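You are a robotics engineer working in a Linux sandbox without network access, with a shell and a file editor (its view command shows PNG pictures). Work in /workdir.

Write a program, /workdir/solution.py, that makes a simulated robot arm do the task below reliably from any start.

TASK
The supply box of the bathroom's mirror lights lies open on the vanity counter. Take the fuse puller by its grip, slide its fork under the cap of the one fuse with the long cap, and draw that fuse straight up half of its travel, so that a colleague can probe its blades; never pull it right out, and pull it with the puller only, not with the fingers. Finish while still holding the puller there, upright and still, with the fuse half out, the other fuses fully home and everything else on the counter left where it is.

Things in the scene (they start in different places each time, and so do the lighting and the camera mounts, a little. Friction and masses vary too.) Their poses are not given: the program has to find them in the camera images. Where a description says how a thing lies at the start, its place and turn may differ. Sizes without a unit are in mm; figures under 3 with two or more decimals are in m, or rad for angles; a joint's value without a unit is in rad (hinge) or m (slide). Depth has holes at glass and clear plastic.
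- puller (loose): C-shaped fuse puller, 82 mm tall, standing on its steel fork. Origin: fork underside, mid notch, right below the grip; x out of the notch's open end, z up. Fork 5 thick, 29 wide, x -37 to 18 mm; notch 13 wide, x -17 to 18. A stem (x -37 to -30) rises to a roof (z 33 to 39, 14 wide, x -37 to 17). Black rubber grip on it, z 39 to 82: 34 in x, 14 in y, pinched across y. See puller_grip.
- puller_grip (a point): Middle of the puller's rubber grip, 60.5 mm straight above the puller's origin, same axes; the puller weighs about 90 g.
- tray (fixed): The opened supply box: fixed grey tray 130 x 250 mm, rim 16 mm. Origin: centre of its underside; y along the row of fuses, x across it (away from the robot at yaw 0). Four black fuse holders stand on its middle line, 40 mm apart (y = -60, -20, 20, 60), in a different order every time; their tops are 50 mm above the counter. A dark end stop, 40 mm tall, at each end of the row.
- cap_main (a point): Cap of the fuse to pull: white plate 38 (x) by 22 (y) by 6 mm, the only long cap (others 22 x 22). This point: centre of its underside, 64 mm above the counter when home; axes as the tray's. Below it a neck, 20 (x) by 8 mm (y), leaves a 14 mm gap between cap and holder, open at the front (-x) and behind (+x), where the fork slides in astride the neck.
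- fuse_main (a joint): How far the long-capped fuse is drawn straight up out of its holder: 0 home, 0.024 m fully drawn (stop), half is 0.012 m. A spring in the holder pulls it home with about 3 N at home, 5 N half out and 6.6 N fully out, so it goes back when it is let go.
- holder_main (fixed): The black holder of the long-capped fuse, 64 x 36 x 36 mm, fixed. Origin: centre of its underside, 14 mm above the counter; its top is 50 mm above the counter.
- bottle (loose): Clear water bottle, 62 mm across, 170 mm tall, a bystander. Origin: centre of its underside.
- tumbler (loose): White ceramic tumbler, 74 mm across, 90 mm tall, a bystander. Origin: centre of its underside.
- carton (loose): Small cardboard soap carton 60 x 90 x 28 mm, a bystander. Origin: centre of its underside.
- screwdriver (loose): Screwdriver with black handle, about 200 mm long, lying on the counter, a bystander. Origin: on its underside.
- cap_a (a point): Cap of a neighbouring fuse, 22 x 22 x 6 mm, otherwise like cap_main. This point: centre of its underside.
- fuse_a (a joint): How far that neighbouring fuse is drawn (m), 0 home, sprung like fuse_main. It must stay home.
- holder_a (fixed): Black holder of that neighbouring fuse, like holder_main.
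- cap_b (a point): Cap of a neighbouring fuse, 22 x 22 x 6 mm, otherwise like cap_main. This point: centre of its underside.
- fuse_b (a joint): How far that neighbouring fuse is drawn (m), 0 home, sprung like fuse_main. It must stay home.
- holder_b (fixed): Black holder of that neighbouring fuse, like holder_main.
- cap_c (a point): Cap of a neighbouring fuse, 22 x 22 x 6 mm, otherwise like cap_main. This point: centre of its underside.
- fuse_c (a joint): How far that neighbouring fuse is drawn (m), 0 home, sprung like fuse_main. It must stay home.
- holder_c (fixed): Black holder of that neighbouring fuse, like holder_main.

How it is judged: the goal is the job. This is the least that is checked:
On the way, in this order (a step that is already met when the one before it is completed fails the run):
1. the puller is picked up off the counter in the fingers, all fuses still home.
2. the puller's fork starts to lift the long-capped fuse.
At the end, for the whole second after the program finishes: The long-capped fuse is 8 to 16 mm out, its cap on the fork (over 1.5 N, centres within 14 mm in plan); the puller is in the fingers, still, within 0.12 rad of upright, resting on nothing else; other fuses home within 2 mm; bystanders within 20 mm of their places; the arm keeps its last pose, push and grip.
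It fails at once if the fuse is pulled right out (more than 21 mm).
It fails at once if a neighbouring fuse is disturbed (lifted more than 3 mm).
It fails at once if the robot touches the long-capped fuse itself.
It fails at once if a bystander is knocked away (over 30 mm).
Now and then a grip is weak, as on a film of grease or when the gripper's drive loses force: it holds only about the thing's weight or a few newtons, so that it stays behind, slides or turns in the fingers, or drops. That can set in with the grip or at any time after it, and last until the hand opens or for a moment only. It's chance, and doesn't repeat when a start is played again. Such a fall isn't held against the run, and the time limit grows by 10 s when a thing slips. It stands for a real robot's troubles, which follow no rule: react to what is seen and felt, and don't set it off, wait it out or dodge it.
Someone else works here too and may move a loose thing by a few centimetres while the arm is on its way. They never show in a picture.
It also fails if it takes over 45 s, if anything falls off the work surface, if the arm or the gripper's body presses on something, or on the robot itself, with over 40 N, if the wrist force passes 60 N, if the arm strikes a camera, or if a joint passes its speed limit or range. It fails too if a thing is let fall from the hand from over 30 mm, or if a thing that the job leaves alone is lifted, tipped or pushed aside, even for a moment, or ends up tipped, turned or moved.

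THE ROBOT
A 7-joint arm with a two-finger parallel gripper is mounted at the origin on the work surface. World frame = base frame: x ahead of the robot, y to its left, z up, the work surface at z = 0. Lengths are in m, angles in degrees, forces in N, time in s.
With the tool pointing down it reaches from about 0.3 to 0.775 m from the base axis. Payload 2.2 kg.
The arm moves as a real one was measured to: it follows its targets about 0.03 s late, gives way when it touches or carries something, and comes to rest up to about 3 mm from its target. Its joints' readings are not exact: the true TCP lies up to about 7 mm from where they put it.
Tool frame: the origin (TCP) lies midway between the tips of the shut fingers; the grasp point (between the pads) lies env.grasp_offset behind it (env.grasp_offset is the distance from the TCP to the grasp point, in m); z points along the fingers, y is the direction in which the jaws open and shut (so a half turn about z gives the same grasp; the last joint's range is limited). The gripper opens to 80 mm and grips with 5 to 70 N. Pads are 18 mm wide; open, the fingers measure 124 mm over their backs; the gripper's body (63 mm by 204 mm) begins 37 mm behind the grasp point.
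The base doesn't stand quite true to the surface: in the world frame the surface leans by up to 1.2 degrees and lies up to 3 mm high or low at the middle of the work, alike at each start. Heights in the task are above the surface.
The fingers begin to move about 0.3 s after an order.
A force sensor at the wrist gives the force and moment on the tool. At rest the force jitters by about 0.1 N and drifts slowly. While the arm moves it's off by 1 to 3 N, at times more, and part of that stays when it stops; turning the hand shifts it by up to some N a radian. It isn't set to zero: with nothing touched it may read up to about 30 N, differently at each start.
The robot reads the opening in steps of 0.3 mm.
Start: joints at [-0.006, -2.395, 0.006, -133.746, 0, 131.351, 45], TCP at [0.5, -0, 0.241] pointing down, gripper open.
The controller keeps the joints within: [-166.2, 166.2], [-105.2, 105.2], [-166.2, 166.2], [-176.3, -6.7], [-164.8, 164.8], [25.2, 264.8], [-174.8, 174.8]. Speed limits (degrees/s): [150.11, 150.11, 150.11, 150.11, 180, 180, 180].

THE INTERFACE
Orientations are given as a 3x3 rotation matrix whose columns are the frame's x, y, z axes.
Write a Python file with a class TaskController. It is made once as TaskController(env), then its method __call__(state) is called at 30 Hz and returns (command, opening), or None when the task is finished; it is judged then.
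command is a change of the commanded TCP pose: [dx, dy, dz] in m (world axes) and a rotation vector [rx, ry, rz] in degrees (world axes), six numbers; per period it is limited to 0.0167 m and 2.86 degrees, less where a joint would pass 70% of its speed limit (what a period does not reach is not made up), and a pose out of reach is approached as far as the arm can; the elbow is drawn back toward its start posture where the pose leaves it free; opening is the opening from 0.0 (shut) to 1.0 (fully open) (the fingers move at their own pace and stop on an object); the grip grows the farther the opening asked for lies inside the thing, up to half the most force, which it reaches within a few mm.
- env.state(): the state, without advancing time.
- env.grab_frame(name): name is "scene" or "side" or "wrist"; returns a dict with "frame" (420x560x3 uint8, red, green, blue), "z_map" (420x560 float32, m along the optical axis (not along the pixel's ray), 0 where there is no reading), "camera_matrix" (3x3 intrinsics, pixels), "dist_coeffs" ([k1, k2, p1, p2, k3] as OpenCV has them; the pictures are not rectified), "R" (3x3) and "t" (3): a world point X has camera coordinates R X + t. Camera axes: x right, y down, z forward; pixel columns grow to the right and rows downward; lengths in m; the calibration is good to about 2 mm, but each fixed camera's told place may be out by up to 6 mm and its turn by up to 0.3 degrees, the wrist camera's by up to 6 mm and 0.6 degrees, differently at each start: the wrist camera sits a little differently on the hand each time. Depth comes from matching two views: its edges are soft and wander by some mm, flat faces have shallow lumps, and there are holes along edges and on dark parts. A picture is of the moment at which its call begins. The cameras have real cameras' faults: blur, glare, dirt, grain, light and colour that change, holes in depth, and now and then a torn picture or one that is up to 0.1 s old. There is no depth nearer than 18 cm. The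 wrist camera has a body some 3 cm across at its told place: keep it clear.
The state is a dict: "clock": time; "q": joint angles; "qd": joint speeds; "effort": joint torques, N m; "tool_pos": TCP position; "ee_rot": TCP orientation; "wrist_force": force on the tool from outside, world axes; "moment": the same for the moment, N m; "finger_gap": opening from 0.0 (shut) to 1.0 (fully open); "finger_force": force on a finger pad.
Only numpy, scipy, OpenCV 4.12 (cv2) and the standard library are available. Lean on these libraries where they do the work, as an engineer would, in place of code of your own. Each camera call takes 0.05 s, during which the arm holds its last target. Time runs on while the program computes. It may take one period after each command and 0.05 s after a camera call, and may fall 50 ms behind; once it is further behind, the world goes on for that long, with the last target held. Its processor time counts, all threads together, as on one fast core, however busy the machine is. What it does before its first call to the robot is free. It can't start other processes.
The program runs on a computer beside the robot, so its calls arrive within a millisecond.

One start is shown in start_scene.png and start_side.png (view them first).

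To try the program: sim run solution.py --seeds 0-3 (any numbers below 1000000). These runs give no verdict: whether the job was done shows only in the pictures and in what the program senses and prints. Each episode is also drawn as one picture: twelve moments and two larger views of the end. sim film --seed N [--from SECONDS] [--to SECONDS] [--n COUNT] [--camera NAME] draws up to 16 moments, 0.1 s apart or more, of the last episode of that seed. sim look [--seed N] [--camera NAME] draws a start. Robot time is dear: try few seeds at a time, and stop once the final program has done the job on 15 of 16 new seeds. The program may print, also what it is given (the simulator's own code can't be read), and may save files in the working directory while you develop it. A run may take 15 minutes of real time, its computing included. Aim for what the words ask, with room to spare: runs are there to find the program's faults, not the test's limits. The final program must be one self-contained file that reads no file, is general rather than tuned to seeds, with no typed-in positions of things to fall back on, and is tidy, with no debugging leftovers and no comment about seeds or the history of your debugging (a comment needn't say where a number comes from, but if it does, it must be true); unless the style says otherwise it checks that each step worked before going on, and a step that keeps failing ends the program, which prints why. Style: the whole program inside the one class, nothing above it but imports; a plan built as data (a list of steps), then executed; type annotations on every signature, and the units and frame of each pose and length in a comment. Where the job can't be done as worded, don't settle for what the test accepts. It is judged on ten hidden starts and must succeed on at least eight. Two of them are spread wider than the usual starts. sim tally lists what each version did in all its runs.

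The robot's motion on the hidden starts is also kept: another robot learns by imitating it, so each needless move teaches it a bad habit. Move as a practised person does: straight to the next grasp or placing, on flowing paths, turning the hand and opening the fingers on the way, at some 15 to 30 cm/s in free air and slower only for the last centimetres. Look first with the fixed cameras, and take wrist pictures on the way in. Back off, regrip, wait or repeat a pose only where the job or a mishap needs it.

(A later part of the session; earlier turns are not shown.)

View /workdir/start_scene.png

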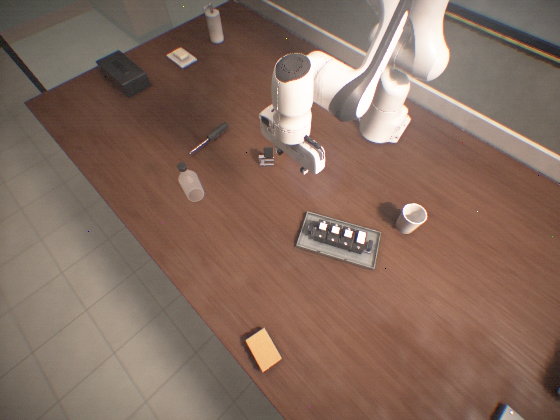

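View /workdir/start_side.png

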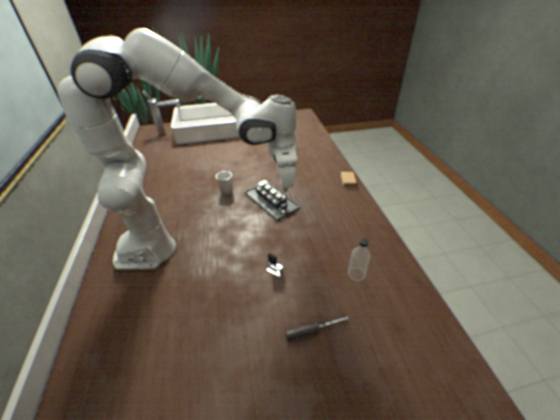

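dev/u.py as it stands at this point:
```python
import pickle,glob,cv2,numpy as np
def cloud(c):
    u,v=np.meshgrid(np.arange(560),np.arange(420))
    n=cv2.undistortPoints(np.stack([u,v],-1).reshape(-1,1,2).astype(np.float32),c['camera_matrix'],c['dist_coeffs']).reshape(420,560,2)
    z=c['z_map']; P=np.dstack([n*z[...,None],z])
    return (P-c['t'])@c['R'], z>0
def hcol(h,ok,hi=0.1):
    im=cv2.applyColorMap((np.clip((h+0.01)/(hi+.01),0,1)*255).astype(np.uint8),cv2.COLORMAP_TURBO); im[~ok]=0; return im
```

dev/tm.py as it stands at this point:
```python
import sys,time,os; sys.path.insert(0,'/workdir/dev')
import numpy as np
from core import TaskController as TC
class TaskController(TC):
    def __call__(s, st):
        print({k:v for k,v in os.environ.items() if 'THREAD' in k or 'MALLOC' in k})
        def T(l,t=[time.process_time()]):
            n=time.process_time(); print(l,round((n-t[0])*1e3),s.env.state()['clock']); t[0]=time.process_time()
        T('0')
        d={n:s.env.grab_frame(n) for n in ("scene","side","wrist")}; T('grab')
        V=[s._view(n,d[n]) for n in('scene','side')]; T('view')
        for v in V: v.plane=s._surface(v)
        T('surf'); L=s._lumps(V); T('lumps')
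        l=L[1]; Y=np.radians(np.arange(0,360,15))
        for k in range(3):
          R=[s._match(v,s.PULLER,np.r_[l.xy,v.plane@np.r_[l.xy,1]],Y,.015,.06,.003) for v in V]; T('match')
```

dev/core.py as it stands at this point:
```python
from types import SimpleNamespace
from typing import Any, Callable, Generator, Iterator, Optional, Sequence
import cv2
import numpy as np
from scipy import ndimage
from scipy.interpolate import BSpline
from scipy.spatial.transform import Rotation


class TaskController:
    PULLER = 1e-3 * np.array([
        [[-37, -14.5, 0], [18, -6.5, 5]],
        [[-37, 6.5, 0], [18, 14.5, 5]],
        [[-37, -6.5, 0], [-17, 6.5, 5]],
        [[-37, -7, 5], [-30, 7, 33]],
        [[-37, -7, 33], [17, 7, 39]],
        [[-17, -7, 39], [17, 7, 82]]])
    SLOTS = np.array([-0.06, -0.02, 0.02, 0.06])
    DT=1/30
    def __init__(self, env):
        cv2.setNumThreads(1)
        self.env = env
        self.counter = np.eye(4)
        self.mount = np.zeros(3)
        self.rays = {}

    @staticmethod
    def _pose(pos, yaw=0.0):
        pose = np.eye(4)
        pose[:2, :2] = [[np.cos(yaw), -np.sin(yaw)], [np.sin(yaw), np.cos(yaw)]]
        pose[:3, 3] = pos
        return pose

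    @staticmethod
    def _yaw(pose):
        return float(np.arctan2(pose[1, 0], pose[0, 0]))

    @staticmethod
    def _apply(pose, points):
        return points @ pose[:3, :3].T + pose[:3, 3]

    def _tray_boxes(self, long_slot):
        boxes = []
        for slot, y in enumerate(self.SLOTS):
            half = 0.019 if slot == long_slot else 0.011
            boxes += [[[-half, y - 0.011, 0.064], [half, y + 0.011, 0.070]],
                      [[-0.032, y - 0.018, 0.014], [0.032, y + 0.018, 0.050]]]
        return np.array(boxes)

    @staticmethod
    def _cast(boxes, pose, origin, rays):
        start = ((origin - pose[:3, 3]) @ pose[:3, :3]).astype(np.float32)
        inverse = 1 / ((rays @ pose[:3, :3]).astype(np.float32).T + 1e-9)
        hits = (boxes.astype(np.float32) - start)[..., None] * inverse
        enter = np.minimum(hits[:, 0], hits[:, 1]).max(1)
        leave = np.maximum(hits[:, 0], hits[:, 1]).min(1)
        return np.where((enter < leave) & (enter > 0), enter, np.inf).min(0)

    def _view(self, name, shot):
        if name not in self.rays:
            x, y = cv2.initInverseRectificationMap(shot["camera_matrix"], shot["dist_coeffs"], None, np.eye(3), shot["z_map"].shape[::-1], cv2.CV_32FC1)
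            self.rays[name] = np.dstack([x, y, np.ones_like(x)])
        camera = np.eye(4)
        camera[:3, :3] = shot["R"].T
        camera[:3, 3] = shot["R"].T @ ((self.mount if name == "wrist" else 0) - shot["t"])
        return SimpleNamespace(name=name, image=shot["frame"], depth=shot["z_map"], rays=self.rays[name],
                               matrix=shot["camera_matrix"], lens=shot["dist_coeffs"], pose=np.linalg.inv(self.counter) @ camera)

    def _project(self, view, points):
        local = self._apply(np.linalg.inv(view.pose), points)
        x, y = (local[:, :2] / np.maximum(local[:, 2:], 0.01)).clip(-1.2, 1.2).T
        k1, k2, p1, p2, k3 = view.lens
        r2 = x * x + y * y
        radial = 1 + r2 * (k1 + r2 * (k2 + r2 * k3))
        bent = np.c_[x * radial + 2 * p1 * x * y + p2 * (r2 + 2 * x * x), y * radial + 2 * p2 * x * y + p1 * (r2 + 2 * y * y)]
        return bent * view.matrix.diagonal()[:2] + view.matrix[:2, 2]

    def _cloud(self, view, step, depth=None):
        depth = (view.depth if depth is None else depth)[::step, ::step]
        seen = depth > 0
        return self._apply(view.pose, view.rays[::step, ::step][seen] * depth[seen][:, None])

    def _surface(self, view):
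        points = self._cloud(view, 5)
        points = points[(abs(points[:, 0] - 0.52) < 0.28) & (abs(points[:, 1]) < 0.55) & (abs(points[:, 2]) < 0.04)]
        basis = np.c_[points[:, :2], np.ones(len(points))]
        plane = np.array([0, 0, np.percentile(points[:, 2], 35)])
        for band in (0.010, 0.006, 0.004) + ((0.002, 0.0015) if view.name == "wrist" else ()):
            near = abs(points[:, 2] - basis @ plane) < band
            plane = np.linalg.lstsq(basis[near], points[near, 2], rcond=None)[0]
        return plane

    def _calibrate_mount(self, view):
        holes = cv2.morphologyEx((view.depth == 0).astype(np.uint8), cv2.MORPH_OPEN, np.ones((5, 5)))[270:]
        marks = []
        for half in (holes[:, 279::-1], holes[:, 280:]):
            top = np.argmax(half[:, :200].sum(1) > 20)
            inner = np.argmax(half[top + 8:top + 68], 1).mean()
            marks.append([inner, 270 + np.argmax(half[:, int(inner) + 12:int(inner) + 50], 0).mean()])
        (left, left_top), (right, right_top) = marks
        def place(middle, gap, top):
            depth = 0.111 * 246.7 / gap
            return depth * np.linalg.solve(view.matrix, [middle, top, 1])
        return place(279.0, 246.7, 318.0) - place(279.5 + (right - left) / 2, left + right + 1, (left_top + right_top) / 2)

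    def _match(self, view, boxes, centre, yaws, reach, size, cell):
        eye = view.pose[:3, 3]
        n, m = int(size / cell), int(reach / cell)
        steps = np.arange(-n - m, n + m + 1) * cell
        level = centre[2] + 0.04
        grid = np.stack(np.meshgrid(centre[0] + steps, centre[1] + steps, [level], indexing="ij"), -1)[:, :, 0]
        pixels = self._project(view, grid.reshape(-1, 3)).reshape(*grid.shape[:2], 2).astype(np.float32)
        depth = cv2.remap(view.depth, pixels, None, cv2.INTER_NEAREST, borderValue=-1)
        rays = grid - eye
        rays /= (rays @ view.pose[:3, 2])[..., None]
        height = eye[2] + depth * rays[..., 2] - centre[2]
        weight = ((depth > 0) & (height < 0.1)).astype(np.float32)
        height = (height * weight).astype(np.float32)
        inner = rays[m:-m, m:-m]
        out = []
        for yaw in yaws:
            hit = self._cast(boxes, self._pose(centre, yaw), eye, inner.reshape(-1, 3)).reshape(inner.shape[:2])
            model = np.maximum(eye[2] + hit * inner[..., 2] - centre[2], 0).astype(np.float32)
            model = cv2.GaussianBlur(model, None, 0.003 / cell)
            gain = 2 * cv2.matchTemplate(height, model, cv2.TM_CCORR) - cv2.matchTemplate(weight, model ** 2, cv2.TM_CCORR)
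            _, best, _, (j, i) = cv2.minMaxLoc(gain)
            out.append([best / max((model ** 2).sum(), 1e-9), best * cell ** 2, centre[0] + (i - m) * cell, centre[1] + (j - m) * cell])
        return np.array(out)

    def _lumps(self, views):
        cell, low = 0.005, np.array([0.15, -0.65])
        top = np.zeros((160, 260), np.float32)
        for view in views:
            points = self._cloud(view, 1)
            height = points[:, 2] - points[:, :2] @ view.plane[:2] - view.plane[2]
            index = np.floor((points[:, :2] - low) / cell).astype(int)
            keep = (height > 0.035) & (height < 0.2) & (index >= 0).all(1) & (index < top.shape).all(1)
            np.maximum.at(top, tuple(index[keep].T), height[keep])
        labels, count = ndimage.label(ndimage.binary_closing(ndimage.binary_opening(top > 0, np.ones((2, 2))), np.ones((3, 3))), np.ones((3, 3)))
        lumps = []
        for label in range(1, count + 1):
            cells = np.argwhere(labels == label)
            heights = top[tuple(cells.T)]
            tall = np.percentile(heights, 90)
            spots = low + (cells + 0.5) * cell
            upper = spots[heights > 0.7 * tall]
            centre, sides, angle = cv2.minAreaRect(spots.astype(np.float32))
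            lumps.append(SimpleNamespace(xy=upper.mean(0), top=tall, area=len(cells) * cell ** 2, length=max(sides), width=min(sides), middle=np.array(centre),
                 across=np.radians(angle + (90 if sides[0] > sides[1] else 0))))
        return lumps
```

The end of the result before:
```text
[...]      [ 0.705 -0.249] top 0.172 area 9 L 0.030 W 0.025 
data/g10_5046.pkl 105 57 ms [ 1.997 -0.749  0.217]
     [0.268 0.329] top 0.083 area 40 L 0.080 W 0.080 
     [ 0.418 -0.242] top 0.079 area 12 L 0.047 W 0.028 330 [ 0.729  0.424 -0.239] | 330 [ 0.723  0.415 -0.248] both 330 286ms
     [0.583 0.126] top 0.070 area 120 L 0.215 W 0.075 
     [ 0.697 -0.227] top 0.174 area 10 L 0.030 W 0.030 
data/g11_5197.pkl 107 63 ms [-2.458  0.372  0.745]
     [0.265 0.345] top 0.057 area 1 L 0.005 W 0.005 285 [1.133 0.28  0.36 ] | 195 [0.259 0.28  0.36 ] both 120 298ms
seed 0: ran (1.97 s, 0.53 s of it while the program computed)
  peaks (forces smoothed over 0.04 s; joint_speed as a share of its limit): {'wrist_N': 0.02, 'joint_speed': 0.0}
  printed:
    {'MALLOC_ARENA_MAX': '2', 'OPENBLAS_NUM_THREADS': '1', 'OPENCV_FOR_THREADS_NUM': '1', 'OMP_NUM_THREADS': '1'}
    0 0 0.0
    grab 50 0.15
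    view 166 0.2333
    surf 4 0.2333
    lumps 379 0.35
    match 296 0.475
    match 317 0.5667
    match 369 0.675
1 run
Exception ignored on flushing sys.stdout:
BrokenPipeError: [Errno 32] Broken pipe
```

```bash
cd /workdir; sed -i 's/inverse = 1 \/ ((rays @ pose\[:3, :3\]).astype(np.float32).T + 1e-9)/inverse = 1 \/ (np.ascontiguousarray((rays @ pose[:3, :3]).T, np.float32) + 1e-9)/' dev/core.py
cat > dev/c1.py <<'E'
import sys,time,os,pickle; sys.path.insert(0,'/workdir/dev')
import numpy as np, cv2
from scipy.spatial.transform import Rotation
from core import TaskController as TC
np.set_printoptions(suppress=True,precision=4,linewidth=200)
class TaskController(TC):
    def __init__(s,env):
        super().__init__(env); s.tag='r%d'%(time.time()*1000%1e8+os.getpid()); s.f=open(f'/workdir/data/{s.tag}.pkl','wb'); print(s.tag)
        s.gen=s.run(); s.opening=1.; s.speed=0; s.trim=np.zeros(3); s.label=''
    def look(s,n,label=''):
        st=s.env.state(); sh=s.env.grab_frame(n); pickle.dump(('img',n,label,sh,st,s.counter,s.mount),s.f); s.f.flush()
        v=s._view(n,sh); return v
    def hand(s,a):
        T=s._pose(a[:3],a[3]); T[:3,:3]=T[:3,:3]@Rotation.from_euler('y',a[4]).as_matrix()@np.diag([1,-1,-1]); return T
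    def __call__(s,st):
        s.st=st
        T=np.eye(4);T[:3,:3]=st['ee_rot'];T[:3,3]=st['tool_pos']; s.world=T
        if not hasattr(s,'sent'): s.sent=T.copy()
        s.tool=np.linalg.inv(s.counter)@T
        try: next(s.gen)
        except StopIteration: return None
        W=s.counter@s.hand(s.aim); W[:3,3]+=s.trim
        dp=W[:3,3]-s.sent[:3,3]; dr=Rotation.from_matrix(W[:3,:3]@s.sent[:3,:3].T).as_rotvec(degrees=True)
        dp*=min(1,.016/max(np.linalg.norm(dp),1e-9)); dr*=min(1,2.8/max(np.linalg.norm(dr),1e-9))
        s.sent[:3,3]+=dp; s.sent[:3,:3]=Rotation.from_rotvec(dr,degrees=True).as_matrix()@s.sent[:3,:3]
        pickle.dump(('st',st,s.sent.copy(),s.label),s.f); s.f.flush()
        return np.r_[dp,dr],s.opening
    def path(s,pts,r):
        pts=np.array(pts); out=[pts[:1]]; t=np.linspace(0,1,25)[:,None]
        for i in range(1,len(pts)-1):
            a,b,c=pts[i-1:i+2]
            la,lc=np.linalg.norm(a-b),np.linalg.norm(c-b)
            p=b+(a-b)*min(r/la,1 if i==1 else .5); q=b+(c-b)*min(r/lc,1 if i==len(pts)-2 else .5)
            out.append((1-t)**2*p+2*t*(1-t)*b+t*t*q)
        out=np.vstack(out+[pts[-1:]]); L=np.r_[0,np.cumsum(np.linalg.norm(np.diff(out,axis=0),axis=1))]
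        return out,L
    def glide(s,vias,goal,gate=0.,vmax=.25,r=.08):
        g0=goal(); P,L=s.path([s.aim[:3]]+vias+[g0[:3]],r); d=0;v=0;w=0;sh=np.zeros(3);sv=np.zeros(3)
        while True:
            g=goal(); left=L[-1]-d; e=g[3:]-s.aim[3:]; n=np.linalg.norm(e)
            w=min(w+5*s.DT,1.4,np.sqrt(2*4*n),n/s.DT); s.aim[3:]+=e/max(n,1e-9)*w*s.DT
            cap=min(vmax,np.sqrt(2*.6*left),.03+3*left,left/s.DT)
            if n>.05: cap=min(cap,max(left-gate,0)/(n/1.4+.1)+.01)
            v=min(v+.8*s.DT,cap); d+=v*s.DT
            sv+=s.DT*(144*(g[:3]-g0[:3]-sh)-22*sv); sh+=sv*s.DT
            s.aim[:3]=np.array([np.interp(d,L,P[:,k]) for k in range(3)])+sh
            yield L[-1]-d
            if np.linalg.norm(s.aim-g)<2e-4: return
    def wait(s,t):
        for i in range(int(t*30)): yield
    def findp(s,v,c,Y,reach):
        v.plane=s._surface(v); c=np.r_[c[:2],v.plane@np.r_[c[:2],1]]
        R=s._match(v,s.PULLER,c,Y,reach,.06,.002); k=R[:,1].argmax(); print('wrist',R[k],np.degrees(Y[k]),c[2]); return np.r_[R[k,2:],c[2]],Y[k]
    def run(s):
        V=[s.look(n) for n in('scene','side')]; w=s.look('wrist','start')
        pl=np.mean([s._surface(v) for v in V],0); nrm=np.r_[-pl[:2],1]; nrm/=np.linalg.norm(nrm)
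        s.counter[:3,:3]=Rotation.align_vectors([nrm],[[0,0,1]])[0].as_matrix(); s.counter[2,3]=pl[2]
        for v in V: v.pose=np.linalg.inv(s.counter)@v.pose; v.plane=s._surface(v)
        s.mount=s._calibrate_mount(w); L=s._lumps(V)
        tr=max(L,key=lambda l:l.area); pu=[l for l in L if l.width<.045 and .07<l.top<.1 and l.area>4e-4][0]
        Y=np.radians(np.arange(0,360,15)); R=[s._match(v,s.PULLER,np.r_[pu.xy,v.plane@np.r_[pu.xy,1]],Y,.012,.05,.003) for v in V]
        k=(R[0][:,1]+R[1][:,1]).argmax(); s.p=np.r_[(R[0][k,2:]+R[1][k,2:])/2,0]; s.py=Y[k]
        ty=(tr.across+np.pi/2)%np.pi-np.pi/2
        v=V[0]; Y=ty+np.radians(np.arange(-8,9,2)); c=np.r_[tr.xy,v.plane@np.r_[tr.xy,1]]
        R=s._match(v,s._tray_boxes(-1),c,Y,.02,.11,.003); k=R[:,1].argmax(); tc=np.r_[R[k,2:],c[2]]; ty=Y[k]
        g=[s._match(v,s._tray_boxes(i),tc,[ty],.003,.11,.003)[0,1] for i in range(4)]; slot=np.argmax(g)
        print('puller',s.p,np.degrees(s.py),'tray',tc,np.degrees(ty),slot,np.array(g)*1e6)
        pickle.dump(('est',s.p,s.py,tc,ty,slot),s.f)
        s.tool=np.linalg.inv(s.counter)@s.world; s.aim=np.r_[s.tool[:3,3],0,0]
        off=np.round(s.py/np.pi)*np.pi
        s.opening=.65; s.label='approach'
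        marks=[.25,.16,.11,.05]
        for left in s.glide([s.p+[0,0,.24]],lambda:np.r_[s.p+[0,0,.0517],s.py-off,0],gate=.09,r=.1):
            if marks and left<marks[0]:
                m=marks.pop(0); v=s.look('wrist','a%.2f'%m)
                if m in(.16,.11): s.p,s.py=s.findp(v,s.p,s.py+np.radians(np.arange(-12,13,4) if m==.16 else np.arange(-4,5,2)),.03 if m==.16 else .015)
            yield
        s.label='close'; s.opening=0; s.look('wrist','pre'); yield from s.wait(1.); s.look('wrist','closed')
        pickle.dump(('est2',s.p,s.py),s.f)
        print('gap',s.st['finger_gap']*80,s.st['finger_force'])
        sgn=np.cos(off); d=sgn*np.array([np.cos(ty),np.sin(ty),0]); cap=s._apply(s._pose(tc,ty),np.array([0,s.SLOTS[slot],0])); cap[2]=s.p[2]
        s.label='carry'; A=cap-.075*d+[0,0,.1517]; B=cap-.06*d+[0,0,.1100]
        marks=[.9,.42,.34,.2,.12,.06,.02]
        for left in s.glide([s.p+[0,0,.1517],A],lambda:np.r_[B,ty if s.aim[2]>.07 else s.aim[3],0],gate=.05,r=.06):
            if marks and left<marks[0]:
                m=marks.pop(0); s.look('wrist','c%.2f'%m)
            yield
        s.label='rest'; yield from s.wait(.4); s.look('wrist','rest')
        s.label='over'
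        for left in s.glide([B+[0,0,.025]],lambda:np.r_[cap+[0,0,.135],ty,0],r=.005): yield
        s.look('wrist','over')
E
sim run dev/c1.py --seeds 0-3
```

```text
seed 0: ran (9.28 s, 0.38 s of it while the program computed)
  peaks (forces smoothed over 0.04 s; joint_speed as a share of its limit): {'wrist_N': 4.54, 'joint_speed': 0.41}
  printed:
    r24953371
    puller [ 0.4955 -0.2729  0.    ] 285.0 tray [0.6306 0.0186 0.0048] -20.55605316162112 1 [30.9603 31.0237 30.8542 30.8929]
    wrist [ 1.0902  0.      0.5035 -0.2689] 293.0 0.006178685506556408
    wrist [ 1.0459  0.      0.5015 -0.2689] 294.99999999999994 0.0062608880748706765
    gap 13.555279503105588 34.92819607257843
seed 1: ran (9.9 s, 0.3 s of it while the program computed)
  peaks (forces smoothed over 0.04 s; joint_speed as a share of its limit): {'wrist_N': 4.29, 'joint_speed': 0.41}
  printed:
    r24953981
    puller [ 0.4836 -0.2866  0.    ] 105.00000000000001 tray [0.5379 0.1792 0.0042] 29.744863510131836 0 [28.7712 28.6283 28.6439 28.6812]
    wrist [ 0.9792  0.      0.4856 -0.2866] 105.00000000000001 0.008455019515964439
    wrist [ 1.0759  0.      0.4856 -0.2886] 105.00000000000001 0.008512766146365036
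    gap 13.555279503105588 34.817408323287964
seed 2: ran (9.39 s, 0.26 s of it while the program computed)
  peaks (forces smoothed over 0.04 s; joint_speed as a share of its limit): {'wrist_N': 4.26, 'joint_speed': 0.3}; upsets: ['puller was moved 19 mm at 1.8 s']
  printed:
    r24954118
    puller [ 0.5369 -0.2861  0.    ] 0.0 tray [ 0.5604  0.0804 -0.0021] 2.0 1 [31.2254 31.399  31.2003 31.243 ]
    wrist [ 1.0544  0.      0.5409 -0.2861] 8.0 0.0049121736881031705
    wrist [ 0.9959  0.      0.5549 -0.2981] 8.0 0.004820374196869138
    gap 13.555279503105588 34.96731698513031
seed 3: ran (8.82 s, 0.29 s of it while the program computed)
  peaks (forces smoothed over 0.04 s; joint_speed as a share of its limit): {'wrist_N': 3.89, 'joint_speed': 0.39}; upsets: ['puller was moved 25 mm at 0.9 s']
  printed:
    r24954139
    puller [ 0.5849 -0.2572  0.    ] 135.0 tray [ 0.5979 -0.0166 -0.0005] 7.8657979965209925 1 [32.0717 32.2437 32.131  32.1244]
    wrist [ 1.0242  0.      0.5729 -0.2272] 126.99999999999999 0.007582646443991051
    wrist [ 1.0069  0.      0.5749 -0.2332] 129.0 0.00775529573204187
    gap 13.555279503105588 34.86222803592682
seed 0 drawn, picture: /workdir/pics/film_37_0.png
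seed 1 drawn, picture: /workdir/pics/film_37_1.png
seed 2 drawn, picture: /workdir/pics/film_37_2.png
seed 3 drawn, picture: /workdir/pics/film_37_3.png
4 run
```

```bash
cd /workdir; cat >> dev/u.py <<'E'
def load(tag):
    out=[]
    with open(f'/workdir/data/{tag}.pkl','rb') as f:
        while True:
            try: out.append(pickle.load(f))
            except Exception: break
    return out
E
cat > dev/v5.py <<'E'
import sys; sys.path.insert(0,'dev')
from u import *
for k,tag in enumerate(sys.argv[1:]):
    I=[r for r in load(tag) if r[0]=='img' and r[1]=='wrist'][1:]
    ims=[]
    for r in I:
        im=r[3]['frame'][...,::-1].copy(); m=cv2.morphologyEx((r[3]['z_map']==0).astype(np.uint8),cv2.MORPH_OPEN,np.ones((3,3)))
        cv2.drawContours(im,cv2.findContours(m,1,1)[0],-1,(0,255,0),1)
        cv2.putText(im,'%s t%.2f z%.3f'%(r[2],r[4]['clock'],r[4]['tool_pos'][2]),(5,20),0,.7,(255,255,0),2); ims.append(im)
    while len(ims)%4: ims.append(ims[0]*0)
    cv2.imwrite(f'pics/w{k}.png',np.vstack([np.hstack(ims[i:i+4]) for i in range(0,len(ims),4)]))
E
python3 dev/v5.py r24953371 r24953981 r24954118 r24954139; python3 -c "import matplotlib"
```

View /workdir/pics/w0.png

View /workdir/pics/w1.png

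View /workdir/pics/w2.png

```text
Traceback (most recent call last):
  File "<string>", line 1, in <module>
    import matplotlib
ModuleNotFoundError: No module named 'matplotlib'
```

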